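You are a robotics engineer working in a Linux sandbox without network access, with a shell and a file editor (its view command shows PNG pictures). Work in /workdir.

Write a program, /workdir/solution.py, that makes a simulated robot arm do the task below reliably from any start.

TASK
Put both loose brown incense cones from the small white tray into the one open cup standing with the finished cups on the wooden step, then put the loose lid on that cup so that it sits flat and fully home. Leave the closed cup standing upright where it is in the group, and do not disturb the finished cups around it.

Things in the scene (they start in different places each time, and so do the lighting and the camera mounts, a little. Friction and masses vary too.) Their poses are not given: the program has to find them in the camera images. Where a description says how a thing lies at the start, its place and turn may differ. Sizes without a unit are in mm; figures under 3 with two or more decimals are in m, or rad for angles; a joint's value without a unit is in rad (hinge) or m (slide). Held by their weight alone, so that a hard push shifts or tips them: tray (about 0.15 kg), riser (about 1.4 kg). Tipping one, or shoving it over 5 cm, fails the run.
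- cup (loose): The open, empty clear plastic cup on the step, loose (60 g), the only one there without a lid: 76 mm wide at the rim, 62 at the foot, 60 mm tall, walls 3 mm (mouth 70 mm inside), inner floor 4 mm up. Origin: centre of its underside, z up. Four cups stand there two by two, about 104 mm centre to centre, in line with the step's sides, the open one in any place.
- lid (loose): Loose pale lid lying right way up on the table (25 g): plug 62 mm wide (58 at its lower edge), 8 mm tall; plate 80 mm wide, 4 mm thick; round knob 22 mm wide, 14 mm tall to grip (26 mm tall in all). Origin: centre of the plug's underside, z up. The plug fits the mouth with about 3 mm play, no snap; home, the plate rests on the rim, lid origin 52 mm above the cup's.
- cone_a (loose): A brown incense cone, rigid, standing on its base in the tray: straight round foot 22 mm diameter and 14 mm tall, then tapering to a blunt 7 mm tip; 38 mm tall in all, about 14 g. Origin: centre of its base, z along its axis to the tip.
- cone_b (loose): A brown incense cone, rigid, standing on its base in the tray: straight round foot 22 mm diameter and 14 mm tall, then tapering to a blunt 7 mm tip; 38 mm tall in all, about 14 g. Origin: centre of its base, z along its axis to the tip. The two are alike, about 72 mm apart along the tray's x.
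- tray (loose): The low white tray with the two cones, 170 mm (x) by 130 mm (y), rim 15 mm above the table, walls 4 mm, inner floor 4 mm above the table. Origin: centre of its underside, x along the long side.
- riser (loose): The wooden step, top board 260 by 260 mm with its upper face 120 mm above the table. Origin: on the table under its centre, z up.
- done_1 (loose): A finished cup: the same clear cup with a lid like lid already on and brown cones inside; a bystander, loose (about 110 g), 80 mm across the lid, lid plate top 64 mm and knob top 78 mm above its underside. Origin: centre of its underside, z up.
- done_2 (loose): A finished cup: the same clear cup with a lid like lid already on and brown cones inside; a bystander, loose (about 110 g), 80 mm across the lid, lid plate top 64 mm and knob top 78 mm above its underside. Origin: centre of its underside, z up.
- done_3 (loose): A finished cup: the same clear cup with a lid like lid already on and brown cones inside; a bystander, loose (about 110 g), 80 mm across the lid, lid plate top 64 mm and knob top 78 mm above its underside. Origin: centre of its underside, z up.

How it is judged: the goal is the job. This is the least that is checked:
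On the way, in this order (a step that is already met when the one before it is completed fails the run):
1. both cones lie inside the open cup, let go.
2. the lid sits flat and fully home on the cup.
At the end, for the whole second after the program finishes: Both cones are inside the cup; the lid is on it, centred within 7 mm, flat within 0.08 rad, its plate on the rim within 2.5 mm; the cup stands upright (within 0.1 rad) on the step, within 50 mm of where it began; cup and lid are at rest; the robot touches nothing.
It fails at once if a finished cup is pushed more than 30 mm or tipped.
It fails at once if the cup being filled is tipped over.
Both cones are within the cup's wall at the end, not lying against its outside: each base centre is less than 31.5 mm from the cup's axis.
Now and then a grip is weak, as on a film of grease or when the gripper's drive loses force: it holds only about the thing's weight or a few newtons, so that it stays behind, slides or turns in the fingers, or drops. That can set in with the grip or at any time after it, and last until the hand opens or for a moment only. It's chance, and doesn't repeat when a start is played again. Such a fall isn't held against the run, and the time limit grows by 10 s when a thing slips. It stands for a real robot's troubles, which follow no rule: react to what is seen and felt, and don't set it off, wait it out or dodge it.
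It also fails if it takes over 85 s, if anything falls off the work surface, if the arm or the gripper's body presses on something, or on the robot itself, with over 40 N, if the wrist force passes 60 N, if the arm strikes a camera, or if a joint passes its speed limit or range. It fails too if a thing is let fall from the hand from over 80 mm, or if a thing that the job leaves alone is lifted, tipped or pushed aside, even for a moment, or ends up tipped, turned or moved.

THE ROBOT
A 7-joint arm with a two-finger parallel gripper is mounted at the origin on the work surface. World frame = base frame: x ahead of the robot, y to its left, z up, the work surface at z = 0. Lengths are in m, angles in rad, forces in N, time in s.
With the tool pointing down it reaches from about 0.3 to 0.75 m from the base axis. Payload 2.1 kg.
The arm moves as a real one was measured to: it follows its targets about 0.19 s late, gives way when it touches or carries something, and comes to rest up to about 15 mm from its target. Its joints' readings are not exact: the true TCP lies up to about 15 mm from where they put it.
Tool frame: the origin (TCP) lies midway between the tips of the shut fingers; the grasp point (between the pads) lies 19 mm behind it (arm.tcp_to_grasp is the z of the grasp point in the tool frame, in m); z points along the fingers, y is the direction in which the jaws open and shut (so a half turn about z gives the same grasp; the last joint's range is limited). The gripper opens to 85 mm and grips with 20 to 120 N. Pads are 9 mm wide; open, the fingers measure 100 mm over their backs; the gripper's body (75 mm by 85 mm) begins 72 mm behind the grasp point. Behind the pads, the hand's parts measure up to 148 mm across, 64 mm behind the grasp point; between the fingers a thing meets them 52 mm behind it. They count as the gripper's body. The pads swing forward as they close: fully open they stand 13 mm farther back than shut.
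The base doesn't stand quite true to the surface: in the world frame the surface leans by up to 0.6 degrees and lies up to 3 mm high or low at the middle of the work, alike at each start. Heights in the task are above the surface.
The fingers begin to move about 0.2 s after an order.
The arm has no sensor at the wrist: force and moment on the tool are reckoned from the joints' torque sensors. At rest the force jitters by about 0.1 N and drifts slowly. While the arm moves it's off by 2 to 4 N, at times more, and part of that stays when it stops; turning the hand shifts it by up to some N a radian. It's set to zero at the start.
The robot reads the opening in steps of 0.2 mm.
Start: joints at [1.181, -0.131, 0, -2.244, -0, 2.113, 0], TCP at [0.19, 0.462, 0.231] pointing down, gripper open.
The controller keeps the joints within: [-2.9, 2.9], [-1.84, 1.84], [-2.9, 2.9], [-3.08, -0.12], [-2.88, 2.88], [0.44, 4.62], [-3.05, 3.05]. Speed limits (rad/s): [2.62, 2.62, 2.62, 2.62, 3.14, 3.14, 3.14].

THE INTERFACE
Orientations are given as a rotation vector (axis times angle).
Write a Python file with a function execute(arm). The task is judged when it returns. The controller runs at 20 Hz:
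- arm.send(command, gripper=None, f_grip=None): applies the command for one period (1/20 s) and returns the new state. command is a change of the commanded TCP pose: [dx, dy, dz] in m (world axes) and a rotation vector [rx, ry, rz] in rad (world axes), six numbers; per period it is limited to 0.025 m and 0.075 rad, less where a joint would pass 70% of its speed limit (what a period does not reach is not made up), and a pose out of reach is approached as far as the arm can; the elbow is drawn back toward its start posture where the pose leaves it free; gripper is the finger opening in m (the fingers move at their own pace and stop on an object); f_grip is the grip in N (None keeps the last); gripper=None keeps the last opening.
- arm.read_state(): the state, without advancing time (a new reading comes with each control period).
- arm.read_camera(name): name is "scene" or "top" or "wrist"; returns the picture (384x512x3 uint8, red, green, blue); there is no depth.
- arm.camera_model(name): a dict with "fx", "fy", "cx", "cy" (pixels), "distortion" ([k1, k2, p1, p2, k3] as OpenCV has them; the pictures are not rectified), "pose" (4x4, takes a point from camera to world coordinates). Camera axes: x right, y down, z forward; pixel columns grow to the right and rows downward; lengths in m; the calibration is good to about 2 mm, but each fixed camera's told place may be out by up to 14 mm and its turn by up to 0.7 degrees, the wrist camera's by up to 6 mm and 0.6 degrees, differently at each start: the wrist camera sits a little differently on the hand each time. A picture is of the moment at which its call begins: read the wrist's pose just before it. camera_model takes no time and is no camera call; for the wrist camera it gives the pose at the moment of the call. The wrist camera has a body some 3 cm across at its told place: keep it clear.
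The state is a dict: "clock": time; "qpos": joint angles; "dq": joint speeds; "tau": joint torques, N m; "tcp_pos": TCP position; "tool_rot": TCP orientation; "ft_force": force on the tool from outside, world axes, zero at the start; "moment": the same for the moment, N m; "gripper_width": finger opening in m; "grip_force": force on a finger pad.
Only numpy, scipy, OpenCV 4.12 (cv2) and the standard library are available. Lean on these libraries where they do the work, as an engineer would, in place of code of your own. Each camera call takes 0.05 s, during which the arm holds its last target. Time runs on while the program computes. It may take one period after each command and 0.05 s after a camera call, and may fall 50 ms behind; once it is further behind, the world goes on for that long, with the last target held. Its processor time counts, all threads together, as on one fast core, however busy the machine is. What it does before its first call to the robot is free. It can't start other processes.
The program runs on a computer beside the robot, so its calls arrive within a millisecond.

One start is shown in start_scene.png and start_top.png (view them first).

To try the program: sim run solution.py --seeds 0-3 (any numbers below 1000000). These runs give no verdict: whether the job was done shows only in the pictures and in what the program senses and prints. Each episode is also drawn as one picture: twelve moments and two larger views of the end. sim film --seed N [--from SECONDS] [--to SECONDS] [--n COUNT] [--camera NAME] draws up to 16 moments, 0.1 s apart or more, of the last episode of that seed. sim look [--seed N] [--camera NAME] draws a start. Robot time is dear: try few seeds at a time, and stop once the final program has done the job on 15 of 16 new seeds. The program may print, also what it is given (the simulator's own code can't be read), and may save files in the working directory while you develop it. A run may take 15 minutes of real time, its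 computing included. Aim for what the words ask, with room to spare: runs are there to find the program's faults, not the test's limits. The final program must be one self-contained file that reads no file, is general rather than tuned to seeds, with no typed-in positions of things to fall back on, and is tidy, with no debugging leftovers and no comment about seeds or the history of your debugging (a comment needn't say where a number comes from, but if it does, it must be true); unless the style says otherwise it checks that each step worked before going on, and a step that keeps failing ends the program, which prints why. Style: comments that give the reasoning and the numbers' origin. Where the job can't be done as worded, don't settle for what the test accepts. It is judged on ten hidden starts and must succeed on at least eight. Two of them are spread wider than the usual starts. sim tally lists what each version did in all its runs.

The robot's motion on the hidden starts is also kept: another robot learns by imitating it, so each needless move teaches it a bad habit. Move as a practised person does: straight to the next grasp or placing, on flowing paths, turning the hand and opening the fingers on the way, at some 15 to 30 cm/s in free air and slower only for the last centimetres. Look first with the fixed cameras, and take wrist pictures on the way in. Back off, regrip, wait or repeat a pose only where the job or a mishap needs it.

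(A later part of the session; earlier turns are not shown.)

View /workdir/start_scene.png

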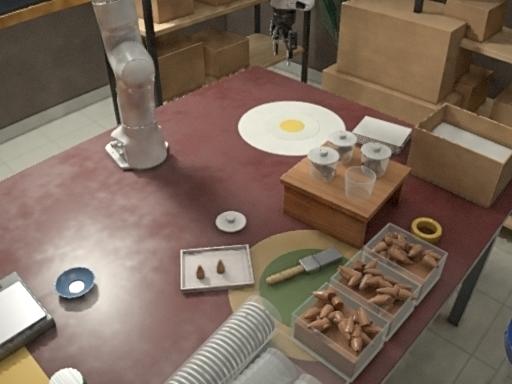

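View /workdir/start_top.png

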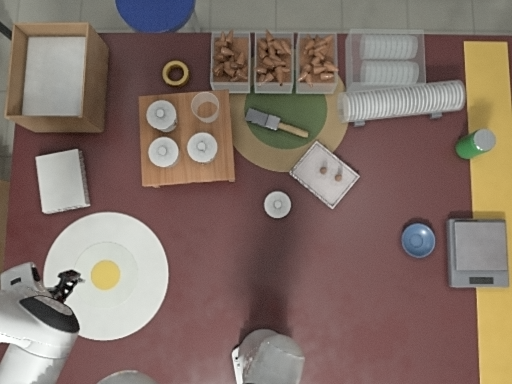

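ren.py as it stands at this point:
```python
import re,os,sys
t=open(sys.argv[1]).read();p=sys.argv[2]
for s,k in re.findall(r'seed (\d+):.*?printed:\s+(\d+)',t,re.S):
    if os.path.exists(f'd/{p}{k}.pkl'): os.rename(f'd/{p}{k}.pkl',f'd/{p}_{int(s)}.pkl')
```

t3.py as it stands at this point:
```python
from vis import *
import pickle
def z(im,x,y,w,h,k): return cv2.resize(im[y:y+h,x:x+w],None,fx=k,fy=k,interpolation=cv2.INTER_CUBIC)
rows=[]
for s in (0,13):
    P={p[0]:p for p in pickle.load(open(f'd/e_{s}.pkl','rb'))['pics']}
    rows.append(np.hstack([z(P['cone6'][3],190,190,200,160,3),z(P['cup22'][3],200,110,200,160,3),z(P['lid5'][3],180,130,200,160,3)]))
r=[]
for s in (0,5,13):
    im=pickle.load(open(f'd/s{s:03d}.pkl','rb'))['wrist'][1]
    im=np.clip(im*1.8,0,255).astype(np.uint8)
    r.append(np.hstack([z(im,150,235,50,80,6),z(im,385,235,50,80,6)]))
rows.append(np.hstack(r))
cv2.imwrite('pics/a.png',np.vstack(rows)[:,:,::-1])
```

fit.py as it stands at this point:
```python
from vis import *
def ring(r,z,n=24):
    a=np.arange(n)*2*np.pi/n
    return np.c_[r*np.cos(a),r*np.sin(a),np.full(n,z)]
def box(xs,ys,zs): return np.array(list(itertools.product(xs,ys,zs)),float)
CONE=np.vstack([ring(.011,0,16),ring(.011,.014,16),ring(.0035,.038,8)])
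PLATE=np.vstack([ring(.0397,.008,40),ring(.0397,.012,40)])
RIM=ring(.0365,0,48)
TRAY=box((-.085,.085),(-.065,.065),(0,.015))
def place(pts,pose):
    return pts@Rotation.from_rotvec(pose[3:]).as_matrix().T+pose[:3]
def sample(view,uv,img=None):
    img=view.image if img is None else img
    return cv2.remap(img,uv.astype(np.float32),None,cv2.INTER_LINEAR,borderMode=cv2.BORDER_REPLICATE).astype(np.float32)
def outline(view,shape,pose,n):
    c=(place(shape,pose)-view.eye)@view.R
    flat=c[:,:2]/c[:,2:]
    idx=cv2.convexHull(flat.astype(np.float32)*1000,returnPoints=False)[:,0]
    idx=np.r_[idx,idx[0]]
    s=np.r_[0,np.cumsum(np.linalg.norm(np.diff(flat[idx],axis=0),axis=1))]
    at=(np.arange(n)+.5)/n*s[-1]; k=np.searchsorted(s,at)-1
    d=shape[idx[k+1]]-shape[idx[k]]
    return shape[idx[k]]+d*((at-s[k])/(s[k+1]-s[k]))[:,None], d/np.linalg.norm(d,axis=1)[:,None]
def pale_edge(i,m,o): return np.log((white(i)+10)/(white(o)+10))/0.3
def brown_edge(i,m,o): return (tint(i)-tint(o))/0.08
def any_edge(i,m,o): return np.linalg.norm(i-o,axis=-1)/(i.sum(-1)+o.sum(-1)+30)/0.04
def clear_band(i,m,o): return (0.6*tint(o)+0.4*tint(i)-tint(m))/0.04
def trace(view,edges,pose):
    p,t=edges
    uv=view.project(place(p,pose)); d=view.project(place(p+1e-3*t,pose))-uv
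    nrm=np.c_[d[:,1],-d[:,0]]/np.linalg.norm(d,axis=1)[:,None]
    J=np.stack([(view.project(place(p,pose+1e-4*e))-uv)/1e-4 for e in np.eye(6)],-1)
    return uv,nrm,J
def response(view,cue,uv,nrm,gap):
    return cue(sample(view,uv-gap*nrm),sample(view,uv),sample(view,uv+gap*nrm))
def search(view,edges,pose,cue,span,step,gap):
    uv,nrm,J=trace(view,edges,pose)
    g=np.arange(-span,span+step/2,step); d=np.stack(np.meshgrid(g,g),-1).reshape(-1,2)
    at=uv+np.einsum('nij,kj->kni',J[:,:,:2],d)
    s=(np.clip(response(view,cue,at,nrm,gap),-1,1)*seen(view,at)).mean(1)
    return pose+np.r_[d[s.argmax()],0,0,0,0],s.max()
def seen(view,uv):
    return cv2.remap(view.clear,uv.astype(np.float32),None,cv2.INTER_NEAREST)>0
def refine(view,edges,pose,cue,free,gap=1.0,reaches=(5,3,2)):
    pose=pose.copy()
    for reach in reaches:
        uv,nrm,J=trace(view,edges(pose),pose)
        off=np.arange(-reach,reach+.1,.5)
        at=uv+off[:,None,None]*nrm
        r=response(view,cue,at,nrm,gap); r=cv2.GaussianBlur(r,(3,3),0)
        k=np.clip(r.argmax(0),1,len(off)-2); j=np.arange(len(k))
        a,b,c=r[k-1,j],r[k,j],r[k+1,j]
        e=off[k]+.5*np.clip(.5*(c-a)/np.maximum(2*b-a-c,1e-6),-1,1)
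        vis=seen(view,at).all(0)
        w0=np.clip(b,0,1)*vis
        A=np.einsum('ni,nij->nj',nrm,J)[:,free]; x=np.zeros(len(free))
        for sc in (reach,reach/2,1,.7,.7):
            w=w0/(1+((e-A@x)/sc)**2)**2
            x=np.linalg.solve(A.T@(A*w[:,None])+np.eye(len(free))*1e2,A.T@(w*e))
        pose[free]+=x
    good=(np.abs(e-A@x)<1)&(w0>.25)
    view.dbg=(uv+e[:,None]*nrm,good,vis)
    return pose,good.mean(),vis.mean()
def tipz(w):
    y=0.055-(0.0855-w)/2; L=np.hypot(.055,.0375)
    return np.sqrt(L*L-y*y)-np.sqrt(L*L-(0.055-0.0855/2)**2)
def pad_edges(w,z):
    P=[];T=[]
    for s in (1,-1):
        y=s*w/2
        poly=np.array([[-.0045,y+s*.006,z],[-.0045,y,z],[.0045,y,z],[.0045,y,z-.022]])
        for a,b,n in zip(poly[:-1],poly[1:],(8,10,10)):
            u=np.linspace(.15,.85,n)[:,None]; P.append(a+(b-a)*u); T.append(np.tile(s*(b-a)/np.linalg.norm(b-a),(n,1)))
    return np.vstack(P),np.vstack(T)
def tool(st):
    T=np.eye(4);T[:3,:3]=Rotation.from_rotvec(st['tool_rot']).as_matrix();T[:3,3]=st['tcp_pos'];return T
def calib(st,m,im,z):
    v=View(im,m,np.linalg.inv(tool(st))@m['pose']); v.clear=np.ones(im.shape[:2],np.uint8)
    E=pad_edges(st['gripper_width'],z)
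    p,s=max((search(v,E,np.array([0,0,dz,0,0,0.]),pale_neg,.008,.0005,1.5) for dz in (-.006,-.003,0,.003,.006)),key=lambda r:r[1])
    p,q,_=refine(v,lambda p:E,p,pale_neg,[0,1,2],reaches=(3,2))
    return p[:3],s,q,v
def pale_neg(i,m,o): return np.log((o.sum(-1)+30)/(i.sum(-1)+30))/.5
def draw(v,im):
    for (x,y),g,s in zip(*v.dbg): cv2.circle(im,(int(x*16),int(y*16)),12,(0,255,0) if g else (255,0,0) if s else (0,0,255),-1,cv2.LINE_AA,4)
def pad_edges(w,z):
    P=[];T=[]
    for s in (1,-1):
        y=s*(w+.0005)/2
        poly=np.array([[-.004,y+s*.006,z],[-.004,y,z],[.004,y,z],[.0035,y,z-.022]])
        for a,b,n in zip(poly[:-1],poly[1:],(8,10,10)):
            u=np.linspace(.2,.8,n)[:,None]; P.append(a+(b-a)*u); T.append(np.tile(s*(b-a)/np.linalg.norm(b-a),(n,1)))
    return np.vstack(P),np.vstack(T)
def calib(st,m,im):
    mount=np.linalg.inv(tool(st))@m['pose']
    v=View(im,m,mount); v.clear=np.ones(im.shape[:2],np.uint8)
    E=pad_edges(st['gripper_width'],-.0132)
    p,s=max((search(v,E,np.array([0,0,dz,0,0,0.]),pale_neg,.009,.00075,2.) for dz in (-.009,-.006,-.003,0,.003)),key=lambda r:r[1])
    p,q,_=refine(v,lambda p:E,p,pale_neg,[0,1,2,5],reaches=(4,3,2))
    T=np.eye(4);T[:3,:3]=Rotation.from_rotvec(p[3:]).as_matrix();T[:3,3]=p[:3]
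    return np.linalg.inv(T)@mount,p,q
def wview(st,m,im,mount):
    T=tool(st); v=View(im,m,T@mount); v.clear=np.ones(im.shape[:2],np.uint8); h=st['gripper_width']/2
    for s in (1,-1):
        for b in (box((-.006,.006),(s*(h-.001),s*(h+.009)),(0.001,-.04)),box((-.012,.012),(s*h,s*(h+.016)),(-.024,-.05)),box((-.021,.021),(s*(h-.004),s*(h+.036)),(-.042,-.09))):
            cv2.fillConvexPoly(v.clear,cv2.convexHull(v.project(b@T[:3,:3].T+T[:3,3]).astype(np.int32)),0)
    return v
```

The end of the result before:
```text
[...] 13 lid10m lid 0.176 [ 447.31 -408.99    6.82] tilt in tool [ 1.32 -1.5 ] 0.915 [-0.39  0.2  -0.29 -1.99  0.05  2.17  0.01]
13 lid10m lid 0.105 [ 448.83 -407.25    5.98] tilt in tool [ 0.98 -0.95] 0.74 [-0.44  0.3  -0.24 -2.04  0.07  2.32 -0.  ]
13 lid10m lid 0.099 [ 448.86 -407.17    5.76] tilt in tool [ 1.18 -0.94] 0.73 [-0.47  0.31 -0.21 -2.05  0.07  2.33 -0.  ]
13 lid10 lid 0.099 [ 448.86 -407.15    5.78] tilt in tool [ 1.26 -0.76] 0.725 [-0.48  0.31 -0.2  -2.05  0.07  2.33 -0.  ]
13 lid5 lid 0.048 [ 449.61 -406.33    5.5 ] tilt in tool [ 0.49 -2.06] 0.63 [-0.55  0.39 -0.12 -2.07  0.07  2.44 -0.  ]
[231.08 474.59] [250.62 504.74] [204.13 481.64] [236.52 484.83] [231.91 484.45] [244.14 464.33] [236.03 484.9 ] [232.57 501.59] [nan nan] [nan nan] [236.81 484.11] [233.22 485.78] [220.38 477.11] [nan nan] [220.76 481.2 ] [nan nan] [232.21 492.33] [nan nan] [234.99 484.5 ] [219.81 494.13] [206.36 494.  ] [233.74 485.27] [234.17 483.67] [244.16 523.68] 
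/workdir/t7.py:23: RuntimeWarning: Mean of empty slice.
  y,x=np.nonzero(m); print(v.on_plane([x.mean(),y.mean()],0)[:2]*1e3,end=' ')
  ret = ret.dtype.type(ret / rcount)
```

```bash
cd /workdir; python3 - <<'E'
import pickle,numpy as np
from scipy.optimize import least_squares
from scipy.signal import lfilter
X=[]
for s in (0,1,13):
    L=pickle.load(open(f'd/e_{s}.pkl','rb'))['log']
    t=np.array([round(l[2]['clock']*20) for l in L]); c=np.array([l[0] for l in L]); y=np.array([l[2]['tcp_pos'] for l in L])
    C=c[np.searchsorted(t,np.arange(t[0],t[-1]+1),'right')-1]; X.append((C-c[0],t-t[0],y-c[0]))
for d in (0,1,2):
    def res(p): return np.concatenate([np.diff(lfilter([0]*d+[1-p[0]-p[1]],[1,-p[0],-p[1]],C,axis=0)[i]-y,axis=0).ravel() for C,i,y in X])
    r=least_squares(res,[.8,-.1]);p=r.x; print(d,p,r.fun.std()*1e3,lfilter([0]*d+[1-p[0]-p[1]],[1,-p[0],-p[1]],np.ones(14)).round(2))
print([(round(l[2]['clock'],2),l[2]['gripper_width']) for l in L[:12]])
E
cat > solution.py <<'E'
"""Put two incense cones into the open cup on the step and close it with the loose lid.

The top camera finds everything to within some 3 cm.  The wrist camera, calibrated against
the fingertips it can see, then measures each target on the way in by fitting the thing's
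known outline to the picture.  Hand and target are so measured in one frame, and the errors
of the joint readings and of the camera mounts drop out.

Lengths are in m.  Sizes of things and of the gripper are those of the task description.
A pose is six numbers: position and rotation vector.
"""
import itertools
from collections import namedtuple

import cv2
import numpy as np
from scipy.spatial.transform import Rotation

cv2.setNumThreads(1)  # all threads' time is charged, so more of them gain nothing

UP = np.array([0.0, 0.0, 1.0])
PERIOD = 0.05

STEP_TOP, STEP_HALF = 0.120, 0.130
CUP_HEIGHT, CUP_FLOOR, CUP_PITCH = 0.060, 0.004, 0.104
TRAY_FLOOR = 0.004
LID_PLUG, LID_PLATE_TOP, LID_HEIGHT = 0.008, 0.012, 0.026
GRIP_WIDTH = 0.022  # both the cone's foot and the lid's knob

GRIP_FORCE = 30.0  # over 100 times the lid's weight
OPEN_TO_PICK = 0.046
OPEN_IN_CUP = 0.028
CONE_GRIP_HEIGHT = 0.006
LID_GRIP_HEIGHT = LID_PLATE_TOP + 0.004
CONE_SLOT = 0.013
CUP_DIP = 0.020
TRAVEL_HEIGHT = 0.250


class GiveUp(Exception):
    """A step cannot be done; the text says why."""


# ---------------------------------------------------------------- geometry

def rotation(rotvec):
    return cv2.Rodrigues(np.array(rotvec, float))[0]


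def pose_at(position, yaw=0.0):
    return np.r_[position, 0.0, 0.0, yaw]


def frame(position, rotvec):
    matrix = np.eye(4)
    matrix[:3, :3], matrix[:3, 3] = rotation(rotvec), position
    return matrix


def place(points, pose):
    return points @ rotation(pose[3:]).T + pose[:3]


def heading(yaw):
    return np.array([np.cos(yaw), np.sin(yaw), 0.0])


def bearing(vector):
    return np.arctan2(vector[1], vector[0])


def apart(a, b):
    """Horizontal distance."""
    return np.hypot(a[0] - b[0], a[1] - b[1])


def ring(radius, z, count):
    angle = np.arange(count) * 2 * np.pi / count
    return np.c_[radius * np.cos(angle), radius * np.sin(angle), np.full(count, z)]


def box(xs, ys, zs):
    return np.array(list(itertools.product(xs, ys, zs)), float)


# ---------------------------------------------------------------- pictures

class View:
    """A picture, the camera that took it, and a mask of the pixels that are not hidden."""

    def __init__(self, image, model, pose):
        self.image = image
        self.clear = np.ones(image.shape[:2], np.uint8)
        self.K = np.array([[model["fx"], 0, model["cx"]], [0, model["fy"], model["cy"]], [0, 0, 1]])
        self.distortion = np.asarray(model["distortion"], float)
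        self.R, self.eye = pose[:3, :3], pose[:3, 3]

    def project(self, points):
        # By hand: cv2.projectPoints also works out Jacobians, too slow for whole maps.
        # These lenses have radial distortion only; its polynomial folds back far outside
        # the picture, hence the cap on the radius.
        p = (points - self.eye) @ self.R
        n = p[..., :2] / np.maximum(p[..., 2:], 1e-3)
        r2 = np.minimum(n[..., :1] ** 2 + n[..., 1:] ** 2, 1.2)
        k1, k2 = self.distortion[:2]
        return n * (1 + r2 * (k1 + k2 * r2)) * self.K.diagonal()[:2] + self.K[:2, 2]

    def on_plane(self, pixel, z):
        n = cv2.undistortPoints(np.array([[pixel]], float), self.K, self.distortion)[0, 0]
        ray = self.R @ np.r_[n, 1.0]
        return self.eye + ray * (z - self.eye[2]) / ray[2]

    def colours(self, pixels):
        return cv2.remap(self.image, pixels.astype(np.float32), None, cv2.INTER_LINEAR,
                         borderMode=cv2.BORDER_REPLICATE).astype(np.float32)

    def sees(self, pixels):
        return cv2.remap(self.clear, pixels.astype(np.float32), None, cv2.INTER_NEAREST) > 0

    def hide(self, points):
        cv2.fillConvexPoly(self.clear, cv2.convexHull(self.project(points).astype(np.int32)), 0)


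def paleness(rgb):
    return np.minimum(np.minimum(rgb[..., 0], rgb[..., 1]), rgb[..., 2])


def brightness(rgb):
    return rgb[..., 0] + rgb[..., 1] + rgb[..., 2] + 20  # the 20 keeps ratios calm in the dark


def warmth(rgb):
    """Red over the weaker other colour, free of the lighting: 0 for white, about 0.2 for brown."""
    return (rgb[..., 0] - np.minimum(rgb[..., 1], rgb[..., 2])) / brightness(rgb)


# Cues: from the colours just inside, on and just outside an outline, how well it fits there.
# Each is scaled so that a clear edge of its kind gives 1 or more.

def pale_edge(inside, on, outside):
    return np.log((paleness(inside) + 10) / (paleness(outside) + 10)) / 0.3


def dark_edge(inside, on, outside):
    return np.log(brightness(outside) / brightness(inside)) / 0.5


def brown_edge(inside, on, outside):
    return (warmth(inside) - warmth(outside)) / 0.08


def clear_band(inside, on, outside):
    """The cup's rim is a thin band that washes the colour out of the wood behind it."""
    return (0.6 * warmth(outside) + 0.4 * warmth(inside) - warmth(on)) / 0.04


# hull: vertices of a convex body; gap: pixels from the outline to the cue's outer samples;
# slack: pixels by which a true edge may miss the outline.
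Shape = namedtuple("Shape", "hull cue gap slack")
Fit = namedtuple("Fit", "pose support")  # support: share of the whole outline that was confirmed

TRAY = Shape(box((-0.085, 0.085), (-0.065, 0.065), (0, 0.015)), pale_edge, 1.0, 1.0)
# The plate is a many-sided polygon, so its mean radius is a little under 40 mm.
LID = Shape(np.vstack([ring(0.0397, z, 40) for z in (LID_PLUG, LID_PLATE_TOP)]), pale_edge, 1.0, 1.0)
# Origin at the rim's centre; 36.5 mm is the middle of the wall.
RIM = Shape(ring(0.0365, 0, 48), clear_band, 4.0, 1.0)
# A cone's glossy flanks mirror the tray, which eats some pixels off its brown.
CONE = Shape(np.vstack([ring(0.011, 0, 16), ring(0.011, 0.014, 16), ring(0.0035, 0.038, 8)]),
             brown_edge, 1.5, 4.0)

SHIFT, SLIDE = [0, 1, 2], [0, 1]  # which of a pose's numbers a fit may change


def silhouette(view, hull, pose, count):
    """Evenly spaced points on a convex body's outline, and tangents, in the body's frame."""
    p = (place(hull, pose) - view.eye) @ view.R
    flat = p[:, :2] / p[:, 2:]
    order = cv2.convexHull(1000 * flat.astype(np.float32), returnPoints=False)[:, 0]
    order = np.r_[order, order[0]]
    arc = np.r_[0, np.cumsum(np.linalg.norm(np.diff(flat[order], axis=0), axis=1))]
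    at = (np.arange(count) + 0.5) / count * arc[-1]
    k = np.searchsorted(arc, at) - 1
    side = hull[order[k + 1]] - hull[order[k]]
    points = hull[order[k]] + side * ((at - arc[k]) / (arc[k + 1] - arc[k]))[:, None]
    return points, side / np.linalg.norm(side, axis=1, keepdims=True)


def trace(view, edge, pose, free):
    """Pixels of an outline, their outward normals, and their motion with the free numbers."""
    points, tangents = edge
    pixels = view.project(place(points, pose))
    along = view.project(place(points + 1e-3 * tangents, pose)) - pixels
    normals = np.c_[along[:, 1], -along[:, 0]] / np.linalg.norm(along, axis=1, keepdims=True)
    motion = [(view.project(place(points, pose + 1e-4 * e)) - pixels) / 1e-4 for e in np.eye(6)[free]]
    return pixels, normals, np.stack(motion, -1)


def evidence(view, cue, pixels, step):
    return cue(view.colours(pixels - step), view.colours(pixels), view.colours(pixels + step))


def sweep(view, shape, pose, span, step, edge=None):
    """The best horizontal shift of a pose on a grid of +-span."""
    pixels, normals, motion = trace(view, edge or silhouette(view, shape.hull, pose, 40), pose, SLIDE)
    axis = np.arange(-span, span + step / 2, step)
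    shifts = np.stack(np.meshgrid(axis, axis), -1).reshape(-1, 2)
    at = pixels + (shifts @ motion.reshape(-1, 2).T).reshape(len(shifts), -1, 2)
    votes = np.clip(evidence(view, shape.cue, at, (shape.gap + 1.2) * normals), -1, 1)
    score = (votes * view.sees(at)).mean(axis=1)
    return Fit(pose + np.r_[shifts[score.argmax()], 0, 0, 0, 0], score.max())


def refine(view, shape, pose, free, edge=None, count=96):
    """Pull an outline onto the nearest edges, to a fraction of a pixel.

    Reweighted least squares on the linearised problem: it fits into one control period.
    """
    pose = pose.copy()
    for reach in (6, 4, 2 + shape.slack / 2):
        pixels, normals, motion = trace(view, edge or silhouette(view, shape.hull, pose, count), pose, free)
        offsets = np.arange(-reach, reach + 0.1, 0.5)
        at = pixels + offsets[:, None, None] * normals
        profile = cv2.GaussianBlur(evidence(view, shape.cue, at, shape.gap * normals), (3, 3), 0)
        k = np.clip(profile.argmax(axis=0), 1, len(offsets) - 2)
        before, peak, after = (profile[k + d, np.arange(len(k))] for d in (-1, 0, 1))
        miss = offsets[k] + 0.5 * np.clip(0.5 * (after - before) / np.maximum(2 * peak - before - after, 1e-6), -1, 1)
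        trust = np.clip(peak, 0, 1) * view.sees(at).all(axis=0)
        A = np.einsum("ni,nij->nj", normals, motion)
        change = np.zeros(len(free))
        for scale in np.maximum((reach, reach / 2, 1, 1), shape.slack):
            weight = trust / (1 + ((miss - A @ change) / scale) ** 2) ** 2
            # The small damping term leaves alone whatever the picture says nothing about.
            change = np.linalg.solve(A.T @ (A * weight[:, None]) + 100 * np.eye(len(free)), A.T @ (weight * miss))
        pose[free] += change
    return Fit(pose, np.mean((np.abs(miss - A @ change) < shape.slack) & (trust > 0.25)))


def locate(view, shape, guess, span, free):
    return refine(view, shape, sweep(view, shape, guess, span, max(span / 14, 0.001)).pose, free)


# ---------------------------------------------------------------- survey from the top camera

CELL = 0.003  # about one pixel of the top camera
MAP_X, MAP_Y = np.arange(0.15, 0.82, CELL), np.arange(-0.68, 0.68, CELL)  # the arm's reach and a margin
MAP_GRID = np.stack(np.meshgrid(MAP_X, MAP_Y, [0.0], indexing="ij"), -1)[:, :, 0].astype(np.float32)


def plan_view(view, z):
    """The picture redrawn as a true-to-scale map of the plane at height z."""
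    return view.colours(view.project(MAP_GRID + z * UP))


def ring_kernel(radius, size):
    return cv2.circle(np.zeros((2 * size + 1,) * 2, np.uint8), (size, size), round(radius / CELL), 1)


def peaks(score, count, spacing):
    score, found = cv2.GaussianBlur(score, (0, 0), 1.0), []
    for _ in range(count):
        i, j = np.unravel_index(score.argmax(), score.shape)
        found.append(Fit(pose_at(MAP_GRID[i, j]), score[i, j]))
        cv2.circle(score, (int(j), int(i)), round(spacing / CELL), -np.inf, -1)
    return found


def find_lids(view, z, count):
    """The best lids with their origin at height z: colourless discs, paler than all around."""
    plan = plan_view(view, z + LID_PLATE_TOP)
    pad, spokes = 16, 16
    pale = np.pad(paleness(plan), pad, mode="edge")

    def shifted(offset):
        i, j = np.rint(offset[:2] / CELL).astype(int) + pad
        return pale[i:i + len(MAP_X), j:j + len(MAP_Y)]

    # Each spoke's vote is capped, so that one strong edge cannot stand in for a whole circle.
    votes = sum(np.clip(shifted(0.035 * d) - shifted(0.045 * d), -50, 50) for d in ring(1, 0, spokes))
    score = votes / (50 * spokes) - 4 * cv2.blur(np.abs(warmth(plan)), (17, 17))
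    return [Fit(fit.pose + pose_at(z * UP), fit.support) for fit in peaks(score, count, 0.05)]


def find_cups(view):
    """The three finished lids and the open cup's rim, which completes their square."""
    lids = [fit.pose[:3] for fit in find_lids(view, STEP_TOP + CUP_HEIGHT - LID_PLUG, 5)]

    def misfit(trio):
        corner, a, b = trio
        return (abs(apart(corner, a) - CUP_PITCH) + abs(apart(corner, b) - CUP_PITCH)
                + abs(apart(a, b) - CUP_PITCH * np.sqrt(2)))

    # The lids come best first, so the first trio that forms a corner is taken.
    for trio in itertools.combinations(lids, 3):
        corner, a, b = min(itertools.permutations(trio), key=misfit)
        if misfit((corner, a, b)) < 0.04:
            return [corner, a, b], a + b - corner + LID_PLUG * UP
    raise GiveUp("the three finished cups are not to be seen")


def find_tray(view):
    """The tray and its cones: two brown spots on white with the tray's outline around them."""
    plan = plan_view(view, 0.018)  # half-way up a cone
    warm = cv2.GaussianBlur(warmth(plan), (0, 0), 1.0)
    around = ring_kernel(0.027, 10)
    on_white = np.clip(cv2.filter2D(paleness(plan), -1, around / around.sum()) / 140, 0, 1) ** 2
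    spots = [fit.pose[:3] for fit in peaks((warm - cv2.dilate(warm, around)) * on_white, 8, 0.025)]
    for a, b in itertools.combinations(spots, 2):
        if not 0.035 < apart(a, b) < 0.11:
            continue
        guesses = [pose_at((a + b) / 2, bearing(a - b) + turn) for turn in np.arange(-0.72, 0.73, 0.09)]
        rough = max((sweep(view, TRAY, guess, 0.028, 0.004) for guess in guesses), key=lambda fit: fit.support)
        tray = refine(view, TRAY, rough.pose, [0, 1, 5])
        if tray.support > 0.6:
            return tray.pose, [a + TRAY_FLOOR * UP, b + TRAY_FLOOR * UP]
    raise GiveUp("no tray with two cones is to be seen")


# ---------------------------------------------------------------- the arm

class Hand:
    """The tool, steered by position and yaw with its fingers pointing down, and its camera."""

    def __init__(self, arm):
        self.arm = arm
        self.state = arm.read_state()
        self.wanted = self.position.copy()
        self.sent, self.sent_turn = self.wanted.copy(), rotation(self.state["tool_rot"])
        self.yaw = bearing(self.sent_turn[:, 0])
        self.opening = None
        self.lean = np.eye(3)  # the true tool frame in the reported one
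        self.sag = np.zeros(3)
        self.lagging = [self.sent.copy()] * 3
        self.mount = np.linalg.inv(self.frame) @ arm.camera_model("wrist")["pose"]

    @property
    def position(self):
        return self.state["tcp_pos"]

    @property
    def width(self):
        return self.state["gripper_width"]

    @property
    def frame(self):
        matrix = frame(self.position, self.state["tool_rot"])
        matrix[:3, :3] = matrix[:3, :3] @ self.lean
        return matrix

    def sync(self):
        """Read the state and run a model of the arm's lag up to now.

        The model (one period's delay, then two poles) is fitted to recorded moves.
        """
        before, self.state = self.state["clock"], self.arm.read_state()
        for _ in range(round((self.state["clock"] - before) / PERIOD)):
            waiting, last, older = self.lagging
            self.lagging = [self.sent, 0.165 * waiting + 1.35 * last - 0.515 * older, last]

    def tick(self, trim=True):
        """One period toward the wanted pose.

        What the lag does not explain is sag from friction and load, and is added back;
        not so in contact (trim off), where that would only build up force.
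        """
        self.sync()
        if trim:
            self.sag = np.clip(self.sag + 0.2 * (self.position - self.lagging[1] - self.sag), -0.02, 0.02)
        step = self.wanted - self.sag - self.sent
        step *= min(1.0, 0.02 / (np.linalg.norm(step) + 1e-9))
        down = rotation(self.yaw * UP) @ np.diag([1.0, -1.0, -1.0])
        error = Rotation.from_matrix(down @ self.lean.T @ self.sent_turn.T).as_rotvec()
        turn = np.clip(error, [-0.005, -0.005, -0.07], [0.005, 0.005, 0.07])
        self.sent, self.sent_turn = self.sent + step, rotation(turn) @ self.sent_turn
        self.arm.send(np.r_[step, turn], gripper=self.opening, f_grip=GRIP_FORCE)
        self.sync()

    def wait(self, done, seconds, trim=False):
        for _ in range(round(seconds / PERIOD)):
            if done():
                return True
            self.tick(trim)
        return done()

    def picture(self, name):
        model = self.arm.camera_model(name)
        return View(self.arm.read_camera(name), model, model["pose"])

    def look(self):
        """A wrist picture with the fingers masked out."""
        self.sync()
        tool = self.frame
        view = View(self.arm.read_camera("wrist"), self.arm.camera_model("wrist"), tool @ self.mount)
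        # Fingertip, finger and linkage as boxes (half width, sideways from the pad, depth),
        # sized to cover them in the wrist pictures.
        for half, ys, zs in ((0.006, (-0.001, 0.009), (0.001, -0.04)), (0.010, (0, 0.016), (-0.024, -0.05)),
                             (0.012, (0, 0.034), (-0.045, -0.09)), (0.012, (0, 0.06), (-0.07, -0.09))):
            for side in (1, -1):
                part = box((-half, half), [side * (self.width / 2 + y) for y in ys], zs)
                view.hide(part @ tool[:3, :3].T + tool[:3, 3])
        return view

    def calibrate(self):
        """Correct the wrist camera's mount from where it sees the fully open pads."""
        view = View(self.arm.read_camera("wrist"), self.arm.camera_model("wrist"), self.mount)
        points, tangents = [], []
        z = -0.013  # open pads stand this far back
        for side in (1, -1):
            # Tip, inner edge and far edge of a pad; its widths are fitted to wrist pictures.
            y = side * (self.width + 0.0005) / 2
            corners = np.array([[-0.004, y + side * 0.006, z], [-0.004, y, z], [0.004, y, z], [0.0035, y, z - 0.022]])
            for a, b in zip(corners, corners[1:]):
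                points.append(a + (b - a) * np.linspace(0.2, 0.8, 10)[:, None])
                tangents.append(np.tile(side * (b - a) / np.linalg.norm(b - a), (10, 1)))
        edge, pads = (np.vstack(points), np.vstack(tangents)), Shape(None, dark_edge, 1.0, 1.0)
        rough = max((sweep(view, pads, pose_at(depth * UP), 0.009, 0.001, edge) for depth in (-0.007, -0.003, 0.001)),
                    key=lambda fit: fit.support)
        fit = refine(view, pads, rough.pose, [0, 1, 2, 5], edge)
        print('pads', fit)
        if fit.support < 0.5:
            raise GiveUp("the wrist camera does not see the fingertips")
        self.mount = np.linalg.inv(frame(fit.pose[:3], fit.pose[3:])) @ self.mount


class Move:
    """One flowing move along a polyline with rounded corners; its goal can be shifted under way."""

    CRUISE, CREEP, ACCELERATION = 0.28, 0.05, 0.7

    def __init__(self, hand, corners, yaw, creep=0.015):
        self.hand = hand
        self.path = self.rounded([hand.wanted] + corners)
        steps = np.linalg.norm(np.diff(self.path, axis=0), axis=1)
        self.arc = np.r_[0, np.cumsum(steps)]
        left = self.arc[-1] - self.arc
        # Speed limits: cruise, bends, the slow last stretch and the stop; then the ramps.
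        direction = np.diff(self.path, axis=0) / steps[:, None]
        bend = np.r_[0, np.linalg.norm(np.diff(direction, axis=0), axis=1) / steps[1:], 0]
        speed2 = np.minimum(self.CRUISE ** 2, 1.5 * self.ACCELERATION / (bend + 1e-6))
        speed2[left < creep] = self.CREEP ** 2
        speed2[[0, -1]] = 0.01 ** 2
        ramp = 2 * self.ACCELERATION * np.abs(self.arc[:, None] - self.arc)
        speed = np.sqrt((speed2 + ramp).min(axis=1))
        self.times = np.r_[0, np.cumsum(2 * steps / (speed[1:] + speed[:-1]))]
        self.time = 0.0
        self.yaws = hand.yaw, yaw
        self.shift, self.eased = np.zeros(3), np.zeros((2, 3))

    @staticmethod
    def rounded(corners):
        """Points 2 mm apart on the polyline, its corners cut by parabolas."""
        points = [corners[0]]
        u = np.linspace(0, 1, 24)[:, None]
        for k in range(1, len(corners) - 1):
            ends = []
            for other in (k - 1, k + 1):
                leg = corners[other] - corners[k]
                share = 0.6 if other in (0, len(corners) - 1) else 0.5
                ends.append(corners[k] + leg * min(share, 0.07 / (np.linalg.norm(leg) + 1e-9)))
            points.extend((1 - u) ** 2 * ends[0] + 2 * u * (1 - u) * corners[k] + u ** 2 * ends[1])
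        points = np.array(points + [corners[-1]])
        arc = np.r_[0, np.cumsum(np.linalg.norm(np.diff(points, axis=0), axis=1) + 1e-9)]
        at = np.linspace(0, arc[-1], int(arc[-1] / 0.002) + 3)
        return np.column_stack([np.interp(at, arc, column) for column in points.T])

    @property
    def goal(self):
        return self.path[-1] + self.shift

    def aim(self, goal):
        self.shift = goal - self.path[-1]

    def run(self, until=lambda: False):
        """Go on until the condition holds (True) or the path ends (False)."""
        while not until():
            if self.time >= self.times[-1] and np.linalg.norm(self.eased[1] - self.shift) < 3e-4:
                return False
            self.time += PERIOD
            # A shift of the goal comes in through two lags, so the speed never jumps.
            self.eased[0] += 0.4 * (self.shift - self.eased[0])
            self.eased[1] += 0.4 * (self.eased[0] - self.eased[1])
            self.hand.wanted = np.array([np.interp(self.time, self.times, c) for c in self.path.T]) + self.eased[1]
            # The hand turns between leaving one thing and nearing the next.
            u = np.clip((self.time / self.times[-1] - 0.1) / 0.6, 0, 1)
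            self.hand.yaw = self.yaws[0] + (self.yaws[1] - self.yaws[0]) * u * u * (3 - 2 * u)
            self.hand.tick()
        return True

    def run_to_within(self, distance):
        return self.run(lambda: np.linalg.norm(self.hand.position - self.goal) < distance)


# ---------------------------------------------------------------- the job

class Job:
    def __init__(self, arm):
        self.hand = hand = Hand(arm)
        self.top = hand.picture("top")
        self.finished, self.rim = find_cups(self.top)
        self.tray, self.cones = find_tray(self.top)
        self.lid = find_lids(self.top, 0.0, 1)[0].pose[:3]
        hand.calibrate()
        corner, a, b = self.finished
        self.step = pose_at(np.r_[(a + b)[:2] / 2, 0], bearing(a - b) + np.pi / 4)

    def step_distance(self, points):
        local = (points - self.step[:3]) @ rotation(self.step[3:])
        return np.linalg.norm(np.maximum(np.abs(local[..., :2]) - STEP_HALF, 0), axis=-1)

    def route(self, goal, rise, fall):
        start = self.hand.wanted
        first, last = start + rise * UP, goal + fall * UP
        line = np.linspace(first, last, 60)
        near = line[self.step_distance(line) < 0.06]
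        over = [np.r_[p[:2], TRAVEL_HEIGHT] for p in near[[0, -1]]] if len(near) else []
        corners = [first] + over + [last]
        if over and apart(over[0], first) < 0.04:
            corners[:2] = [np.r_[first[:2], TRAVEL_HEIGHT]]
        if over and apart(over[1], last) < 0.04:
            corners[-2:] = [np.r_[last[:2], TRAVEL_HEIGHT]]
        return corners + [goal]

    def close(self):
        hand = self.hand
        hand.opening = 0.0
        hand.wait(lambda: False, 0.25, True)
        hand.wait(lambda: hand.state["grip_force"] > 0.6 * GRIP_FORCE or hand.width < 0.01, 1.0)
        print('closed', hand.state['clock'], hand.width, hand.state['grip_force'], hand.position - hand.wanted)

    def pick_cone(self, cone, first):
        hand = self.hand
        move = Move(hand, self.route(cone + CONE_GRIP_HEIGHT * UP, 0.0 if first else 0.04, 0.10), bearing(cone))
        if not first:
            move.run(lambda: hand.position[2] > self.rim[2] + 0.02)
            hand.opening = OPEN_TO_PICK
            self.look_rim(0.01)
            move.run(lambda: hand.position[2] > self.rim[2] + 0.05)
            self.look_rim(0.01)
        hand.opening = OPEN_TO_PICK
        for distance in (0.16, 0.10, 0.055):
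            move.run_to_within(distance)
            view = hand.look()
            if distance > 0.09:
                fit = locate(view, TRAY, self.tray, 0.045 if first and distance > 0.15 else 0.012, [0, 1, 2, 3, 4, 5] if first and distance > 0.15 else [0, 1, 2, 5])
                if first and distance > 0.15:
                    normal = hand.frame[:3, :3].T @ rotation(fit.pose[3:])[:, 2]
                    up = hand.frame[:3, :3].T @ UP
                    hand.lean = rotation(np.cross(normal, up))
                    print('lean', np.degrees(np.cross(normal, up)))
                    pose = hand.frame @ hand.mount
                    view.R, view.eye = pose[:3, :3], pose[:3, 3]
                    fit = locate(view, TRAY, pose_at(fit.pose[:3], self.tray[5]), 0.012, [0, 1, 2, 5])
                    for p in (self.rim, self.lid):
                        p += fit.pose[:3] - self.tray[:3]
                print('tray', fit)
                for p in self.cones:
                    p += fit.pose[:3] - self.tray[:3]
                self.tray = fit.pose
            fit = locate(view, CONE, pose_at(cone), 0.012, SLIDE)
            print('cone', fit)
            cone[:] = fit.pose[:3]
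            move.aim(cone + CONE_GRIP_HEIGHT * UP)
        move.run()
        self.close()

    def look_rim(self, span):
        fit = locate(self.hand.look(), RIM, pose_at(self.rim), span, SHIFT)
        print('rim', fit, self.hand.position)
        if fit.support > 0.4:
            self.rim = fit.pose[:3]

    def put_cone(self, side):
        hand = self.hand
        yaw = bearing(self.rim)
        slot = side * CONE_SLOT * heading(yaw) - CUP_DIP * UP
        move = Move(hand, self.route(self.rim + slot, 0.05, 0.08), yaw, creep=0.025)
        for distance, span in ((0.14, 0.035), (0.085, 0.02), (0.05, 0.008)):
            move.run_to_within(distance)
            self.look_rim(span)
            move.aim(self.rim + slot)
        move.run()
        hand.opening = OPEN_IN_CUP
        hand.wait(lambda: False, 0.2, True)
        print('release', hand.state['clock'], hand.width, hand.position - hand.wanted)
        hand.wait(lambda: hand.width > OPEN_IN_CUP - 0.002, 1.0)

    def pick_lid(self):
        hand = self.hand
        move = Move(hand, self.route(self.lid + LID_GRIP_HEIGHT * UP, 0.04, 0.10), bearing(self.lid))
        move.run(lambda: hand.position[2] > self.rim[2] + 0.02)
        hand.opening = OPEN_TO_PICK
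        self.look_rim(0.01)
        move.run(lambda: hand.position[2] > self.rim[2] + 0.05)
        self.look_rim(0.01)
        for distance, span in ((0.16, 0.035), (0.10, 0.012), (0.055, 0.008)):
            move.run_to_within(distance)
            fit = locate(hand.look(), LID, pose_at(self.lid), span, SHIFT)
            print('lid', fit)
            self.lid = fit.pose[:3]
            move.aim(self.lid + LID_GRIP_HEIGHT * UP)
        move.run()
        self.close()

    def put_lid(self):
        hand = self.hand
        grip = LID_GRIP_HEIGHT * UP
        move = Move(hand, self.route(self.rim - LID_PLUG * UP + grip, 0.05, 0.08), bearing(self.rim), creep=0.02)
        for distance in (0.16, 0.06):
            move.run_to_within(distance)
            fit = locate(hand.look(), LID, pose_at(hand.position - grip), 0.008, SHIFT)
            grip = hand.position - fit.pose[:3]
            print('held', grip, fit.support)
            move.aim(self.rim - LID_PLUG * UP + grip)
        move.run()
        hand.wait(lambda: False, 0.1, True)
        hand.opening = OPEN_TO_PICK
        hand.wait(lambda: False, 0.2)
        print('release', hand.state['clock'], hand.width, hand.position - hand.wanted)
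        hand.wait(lambda: hand.width > 0.03, 1.0)
        Move(hand, [hand.wanted + 0.08 * UP], hand.yaw, 0).run()
        fit = locate(hand.look(), LID, pose_at(self.rim - LID_PLUG * UP), 0.015, [0, 1, 2, 3, 4])
        print('seated', fit.pose[:3] - self.rim, fit)

    def run(self):
        for k, side in enumerate((-1, 1)):
            self.pick_cone(self.cones[k], k == 0)
            self.put_cone(side)
        self.pick_lid()
        self.put_lid()


def execute(arm):
    try:
        Job(arm).run()
    except GiveUp as reason:
        print("Stopped:", reason)
E
cat > harness.txt <<'E'

import pickle as _p
np.set_printoptions(precision=4,suppress=True,linewidth=200)
class _Log:
    def __init__(s,arm): s.a=arm; s.log=[]; s.pics=[]
    def __getattr__(s,n): return getattr(s.a,n)
    def send(s,c,gripper=None,f_grip=None):
        gripper=_tamper(s,gripper)
        st=s.a.send(c,gripper=gripper,f_grip=f_grip); s.log.append((np.array(c),gripper,st)); return st
    def read_camera(s,n):
        st=s.a.read_state(); m=s.a.camera_model(n); im=s.a.read_camera(n); s.pics.append((n,st,m,im)); return im
def _tamper(s,g): return g
_ex=execute
def execute(arm):
    key='%06d'%(abs(arm.camera_model('top')['pose'][0,3])*1e9%1e6); print(key)
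    L=_Log(arm); L.key=int(key)
    try: _ex(L)
    finally:
        for n in ('top','scene','wrist'): L.read_camera(n)
        _p.dump(dict(log=L.log,pics=L.pics),open('/workdir/d/r%s.pkl'%key,'wb'))
E
cat > go.sh <<'E'
cat solution.py harness.txt $2 > dev.py; sim run dev.py --seeds $1 > r.log; python3 ren.py r.log r; cat r.log
E
cat > t8.py <<'E'
from solution import *
import pickle,glob,time
np.set_printoptions(precision=3,suppress=True,linewidth=200)
class A:
    def __init__(s,D): s.D=D
    def read_state(s): return s.D['state']
    def camera_model(s,n): return s.D[n][0]
    def read_camera(s,n): return s.D[n][1]
for f in sorted(glob.glob('d/s*.pkl')):
    t=time.time(); j=Job(A(pickle.load(open(f,'rb')))); print(f,'%.2f'%(time.time()-t),j.rim,j.lid,j.tray[[0,1,5]],[(c-j.tray[:3])@rotation(j.tray[3:])[:,:2] for c in j.cones],j.step_distance(np.array([j.lid]+j.cones)))
E
python3 t8.py | grep -v pads
```

```text
0 [ 1.63692666 -0.70613391] 0.732773520417286 [0.07 0.18 0.32 0.46 0.6  0.73 0.83 0.92 0.99 1.04 1.07 1.09 1.09 1.09]
1 [ 1.56116493 -0.65934369] 0.6174990687321403 [0.   0.1  0.25 0.43 0.6  0.75 0.88 0.97 1.04 1.08 1.09 1.1  1.09 1.08]
2 [ 1.45010812 -0.59719284] 0.5410882289605494 [0.   0.   0.15 0.36 0.58 0.78 0.92 1.02 1.08 1.1  1.1  1.08 1.06 1.04]
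[(0.1, 0.08547), (0.15, 0.08547), (0.2, 0.08547), (0.25, 0.08547), (0.3, 0.079464), (0.35, 0.072072), (0.4, 0.064526), (0.45, 0.05698), (0.5, 0.049434), (0.55, 0.045122), (0.65, 0.044968), (0.7, 0.044968)]
d/s000.pkl 0.16 [0.507 0.361 0.18 ] [0.555 0.016 0.   ] [ 0.541 -0.174 -2.525] [array([ 0.019, -0.022]), array([-0.041,  0.013])] [0.141 0.329 0.308]
d/s001.pkl 0.17 [0.45  0.187 0.18 ] [ 0.573 -0.35   0.   ] [ 0.558 -0.105  0.255] [array([0.023, 0.005]), array([-0.037, -0.001])] [0.47  0.224 0.231]
d/s002.pkl 0.16 [0.435 0.421 0.18 ] [0.552 0.049 0.   ] [ 0.423 -0.381  0.158] [array([ 0.028, -0.015]), array([-0.026,  0.009])] [0.157 0.608 0.606]
d/s003.pkl 0.16 [0.435 0.229 0.18 ] [ 0.597 -0.329  0.   ] [ 0.576 -0.11   0.016] [array([ 0.027, -0.016]), array([-0.045, -0.008])] [0.486 0.289 0.27 ]
d/s004.pkl 0.17 [0.492 0.424 0.18 ] [0.495 0.016 0.   ] [ 0.462 -0.136 -3.038] [array([0.029, 0.016]), array([-0.022, -0.009])] [0.216 0.396 0.357]
d/s005.pkl 0.17 [0.483 0.409 0.18 ] [0.651 0.031 0.   ] [ 0.456 -0.151 -2.715] [array([ 0.036, -0.015]), array([-0.025, -0.004])] [0.218 0.381 0.36 ]
d/s006.pkl 0.18 [0.492 0.196 0.18 ] [0.45  0.001 0.   ] [ 0.567 -0.188  0.079] [array([ 0.014, -0.004]), array([-0.041,  0.015])] [0.107 0.319 0.294]
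d/s007.pkl 0.21 [0.474 0.391 0.18 ] [ 0.378 -0.29   0.   ] [ 0.481 -0.087  0.227] [array([0.04 , 0.004]), array([-0.031,  0.02 ])] [0.495 0.281 0.28 ]
d/s008.pkl 0.16 [0.537 0.25  0.18 ] [ 0.429 -0.212  0.   ] [ 0.525  0.024 -2.77 ] [array([0.011, 0.011]), array([-0.037, -0.013])] [0.385 0.16  0.12 ]
d/s009.pkl 0.19 [0.516 0.355 0.18 ] [0.636 0.007 0.   ] [ 0.566 -0.331 -0.081] [array([ 0.017, -0.008]), array([-0.041,  0.002])] [0.183 0.519 0.496]
d/s010.pkl 0.16 [0.588 0.094 0.18 ] [ 0.564 -0.311  0.   ] [ 0.52  -0.131 -0.491] [array([ 0.036, -0.018]), array([-0.033, -0.01 ])] [0.332 0.19  0.159]
d/s011.pkl 0.16 [0.504 0.337 0.18 ] [ 0.549 -0.044  0.   ] [ 0.506 -0.345 -0.069] [array([0.022, 0.002]), array([-0.027,  0.017])] [0.186 0.487 0.474]
d/s012.pkl 0.16 [0.642 0.337 0.18 ] [ 0.657 -0.044  0.   ] [ 0.532 -0.236  0.608] [array([0.032, 0.011]), array([-0.014, -0.013])] [0.183 0.366 0.415]
d/s013.pkl 0.16 [0.534 0.268 0.18 ] [ 0.459 -0.389  0.   ] [ 0.54  -0.11   0.207] [array([ 0.034, -0.01 ]), array([-0.017,  0.01 ])] [0.479 0.187 0.187]
d/s014.pkl 0.22 [0.525 0.298 0.18 ] [ 0.594 -0.248  0.   ] [ 0.505 -0.031  2.66 ] [array([ 0.022, -0.015]), array([-0.024,  0.022])] [0.472 0.217 0.275]
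d/s015.pkl 0.16 [0.546 0.268 0.18 ] [ 0.606 -0.071  0.   ] [ 0.479 -0.159 -2.568] [array([0.03 , 0.004]), array([-0.032, -0.002])] [0.232 0.372 0.323]
d/s016.pkl 0.17 [0.465 0.223 0.18 ] [ 0.483 -0.068  0.   ] [ 0.457 -0.328  0.199] [array([ 0.042, -0.   ]), array([-0.036,  0.022])] [0.103 0.353 0.353]
d/s017.pkl 0.18 [0.531 0.133 0.18 ] [ 0.492 -0.287  0.   ] [ 0.546 -0.077  2.987] [array([0.04 , 0.019]), array([-0.023,  0.012])] [0.341 0.143 0.141]
d/s018.pkl 0.17 [0.6   0.175 0.18 ] [ 0.504 -0.143  0.   ] [ 0.393 -0.384 -0.792] [array([0.037, 0.014]), array([-0.027,  0.022])] [0.25  0.517 0.475]
d/s019.pkl 0.20 [0.462 0.256 0.18 ] [ 0.417 -0.347  0.   ] [ 0.451 -0.157  0.044] [array([ 0.034, -0.017]), array([-0.022,  0.006])] [0.516 0.331 0.323]
d/s020.pkl 0.13 [0.501 0.154 0.18 ] [ 0.609 -0.386  0.   ] [ 0.467 -0.207 -0.366] [array([0.014, 0.017]), array([-0.038, -0.013])] [0.464 0.274 0.282]
d/s021.pkl 0.17 [0.534 0.307 0.18 ] [ 0.432 -0.383  0.   ] [ 0.548 -0.197 -0.098] [array([ 0.016, -0.001]), array([-0.043, -0.016])] [0.617 0.414 0.431]
d/s022.pkl 0.18 [0.393 0.199 0.18 ] [ 0.624 -0.179  0.   ] [0.573 0.035 0.138] [array([0.038, 0.006]), array([-0.008, -0.015])] [0.313 0.09  0.111]
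d/s023.pkl 0.19 [0.627 0.115 0.18 ] [ 0.477 -0.119  0.   ] [ 0.445 -0.323  2.603] [array([ 0.031, -0.02 ]), array([-0.027, -0.023])] [0.181 0.358 0.373]
```

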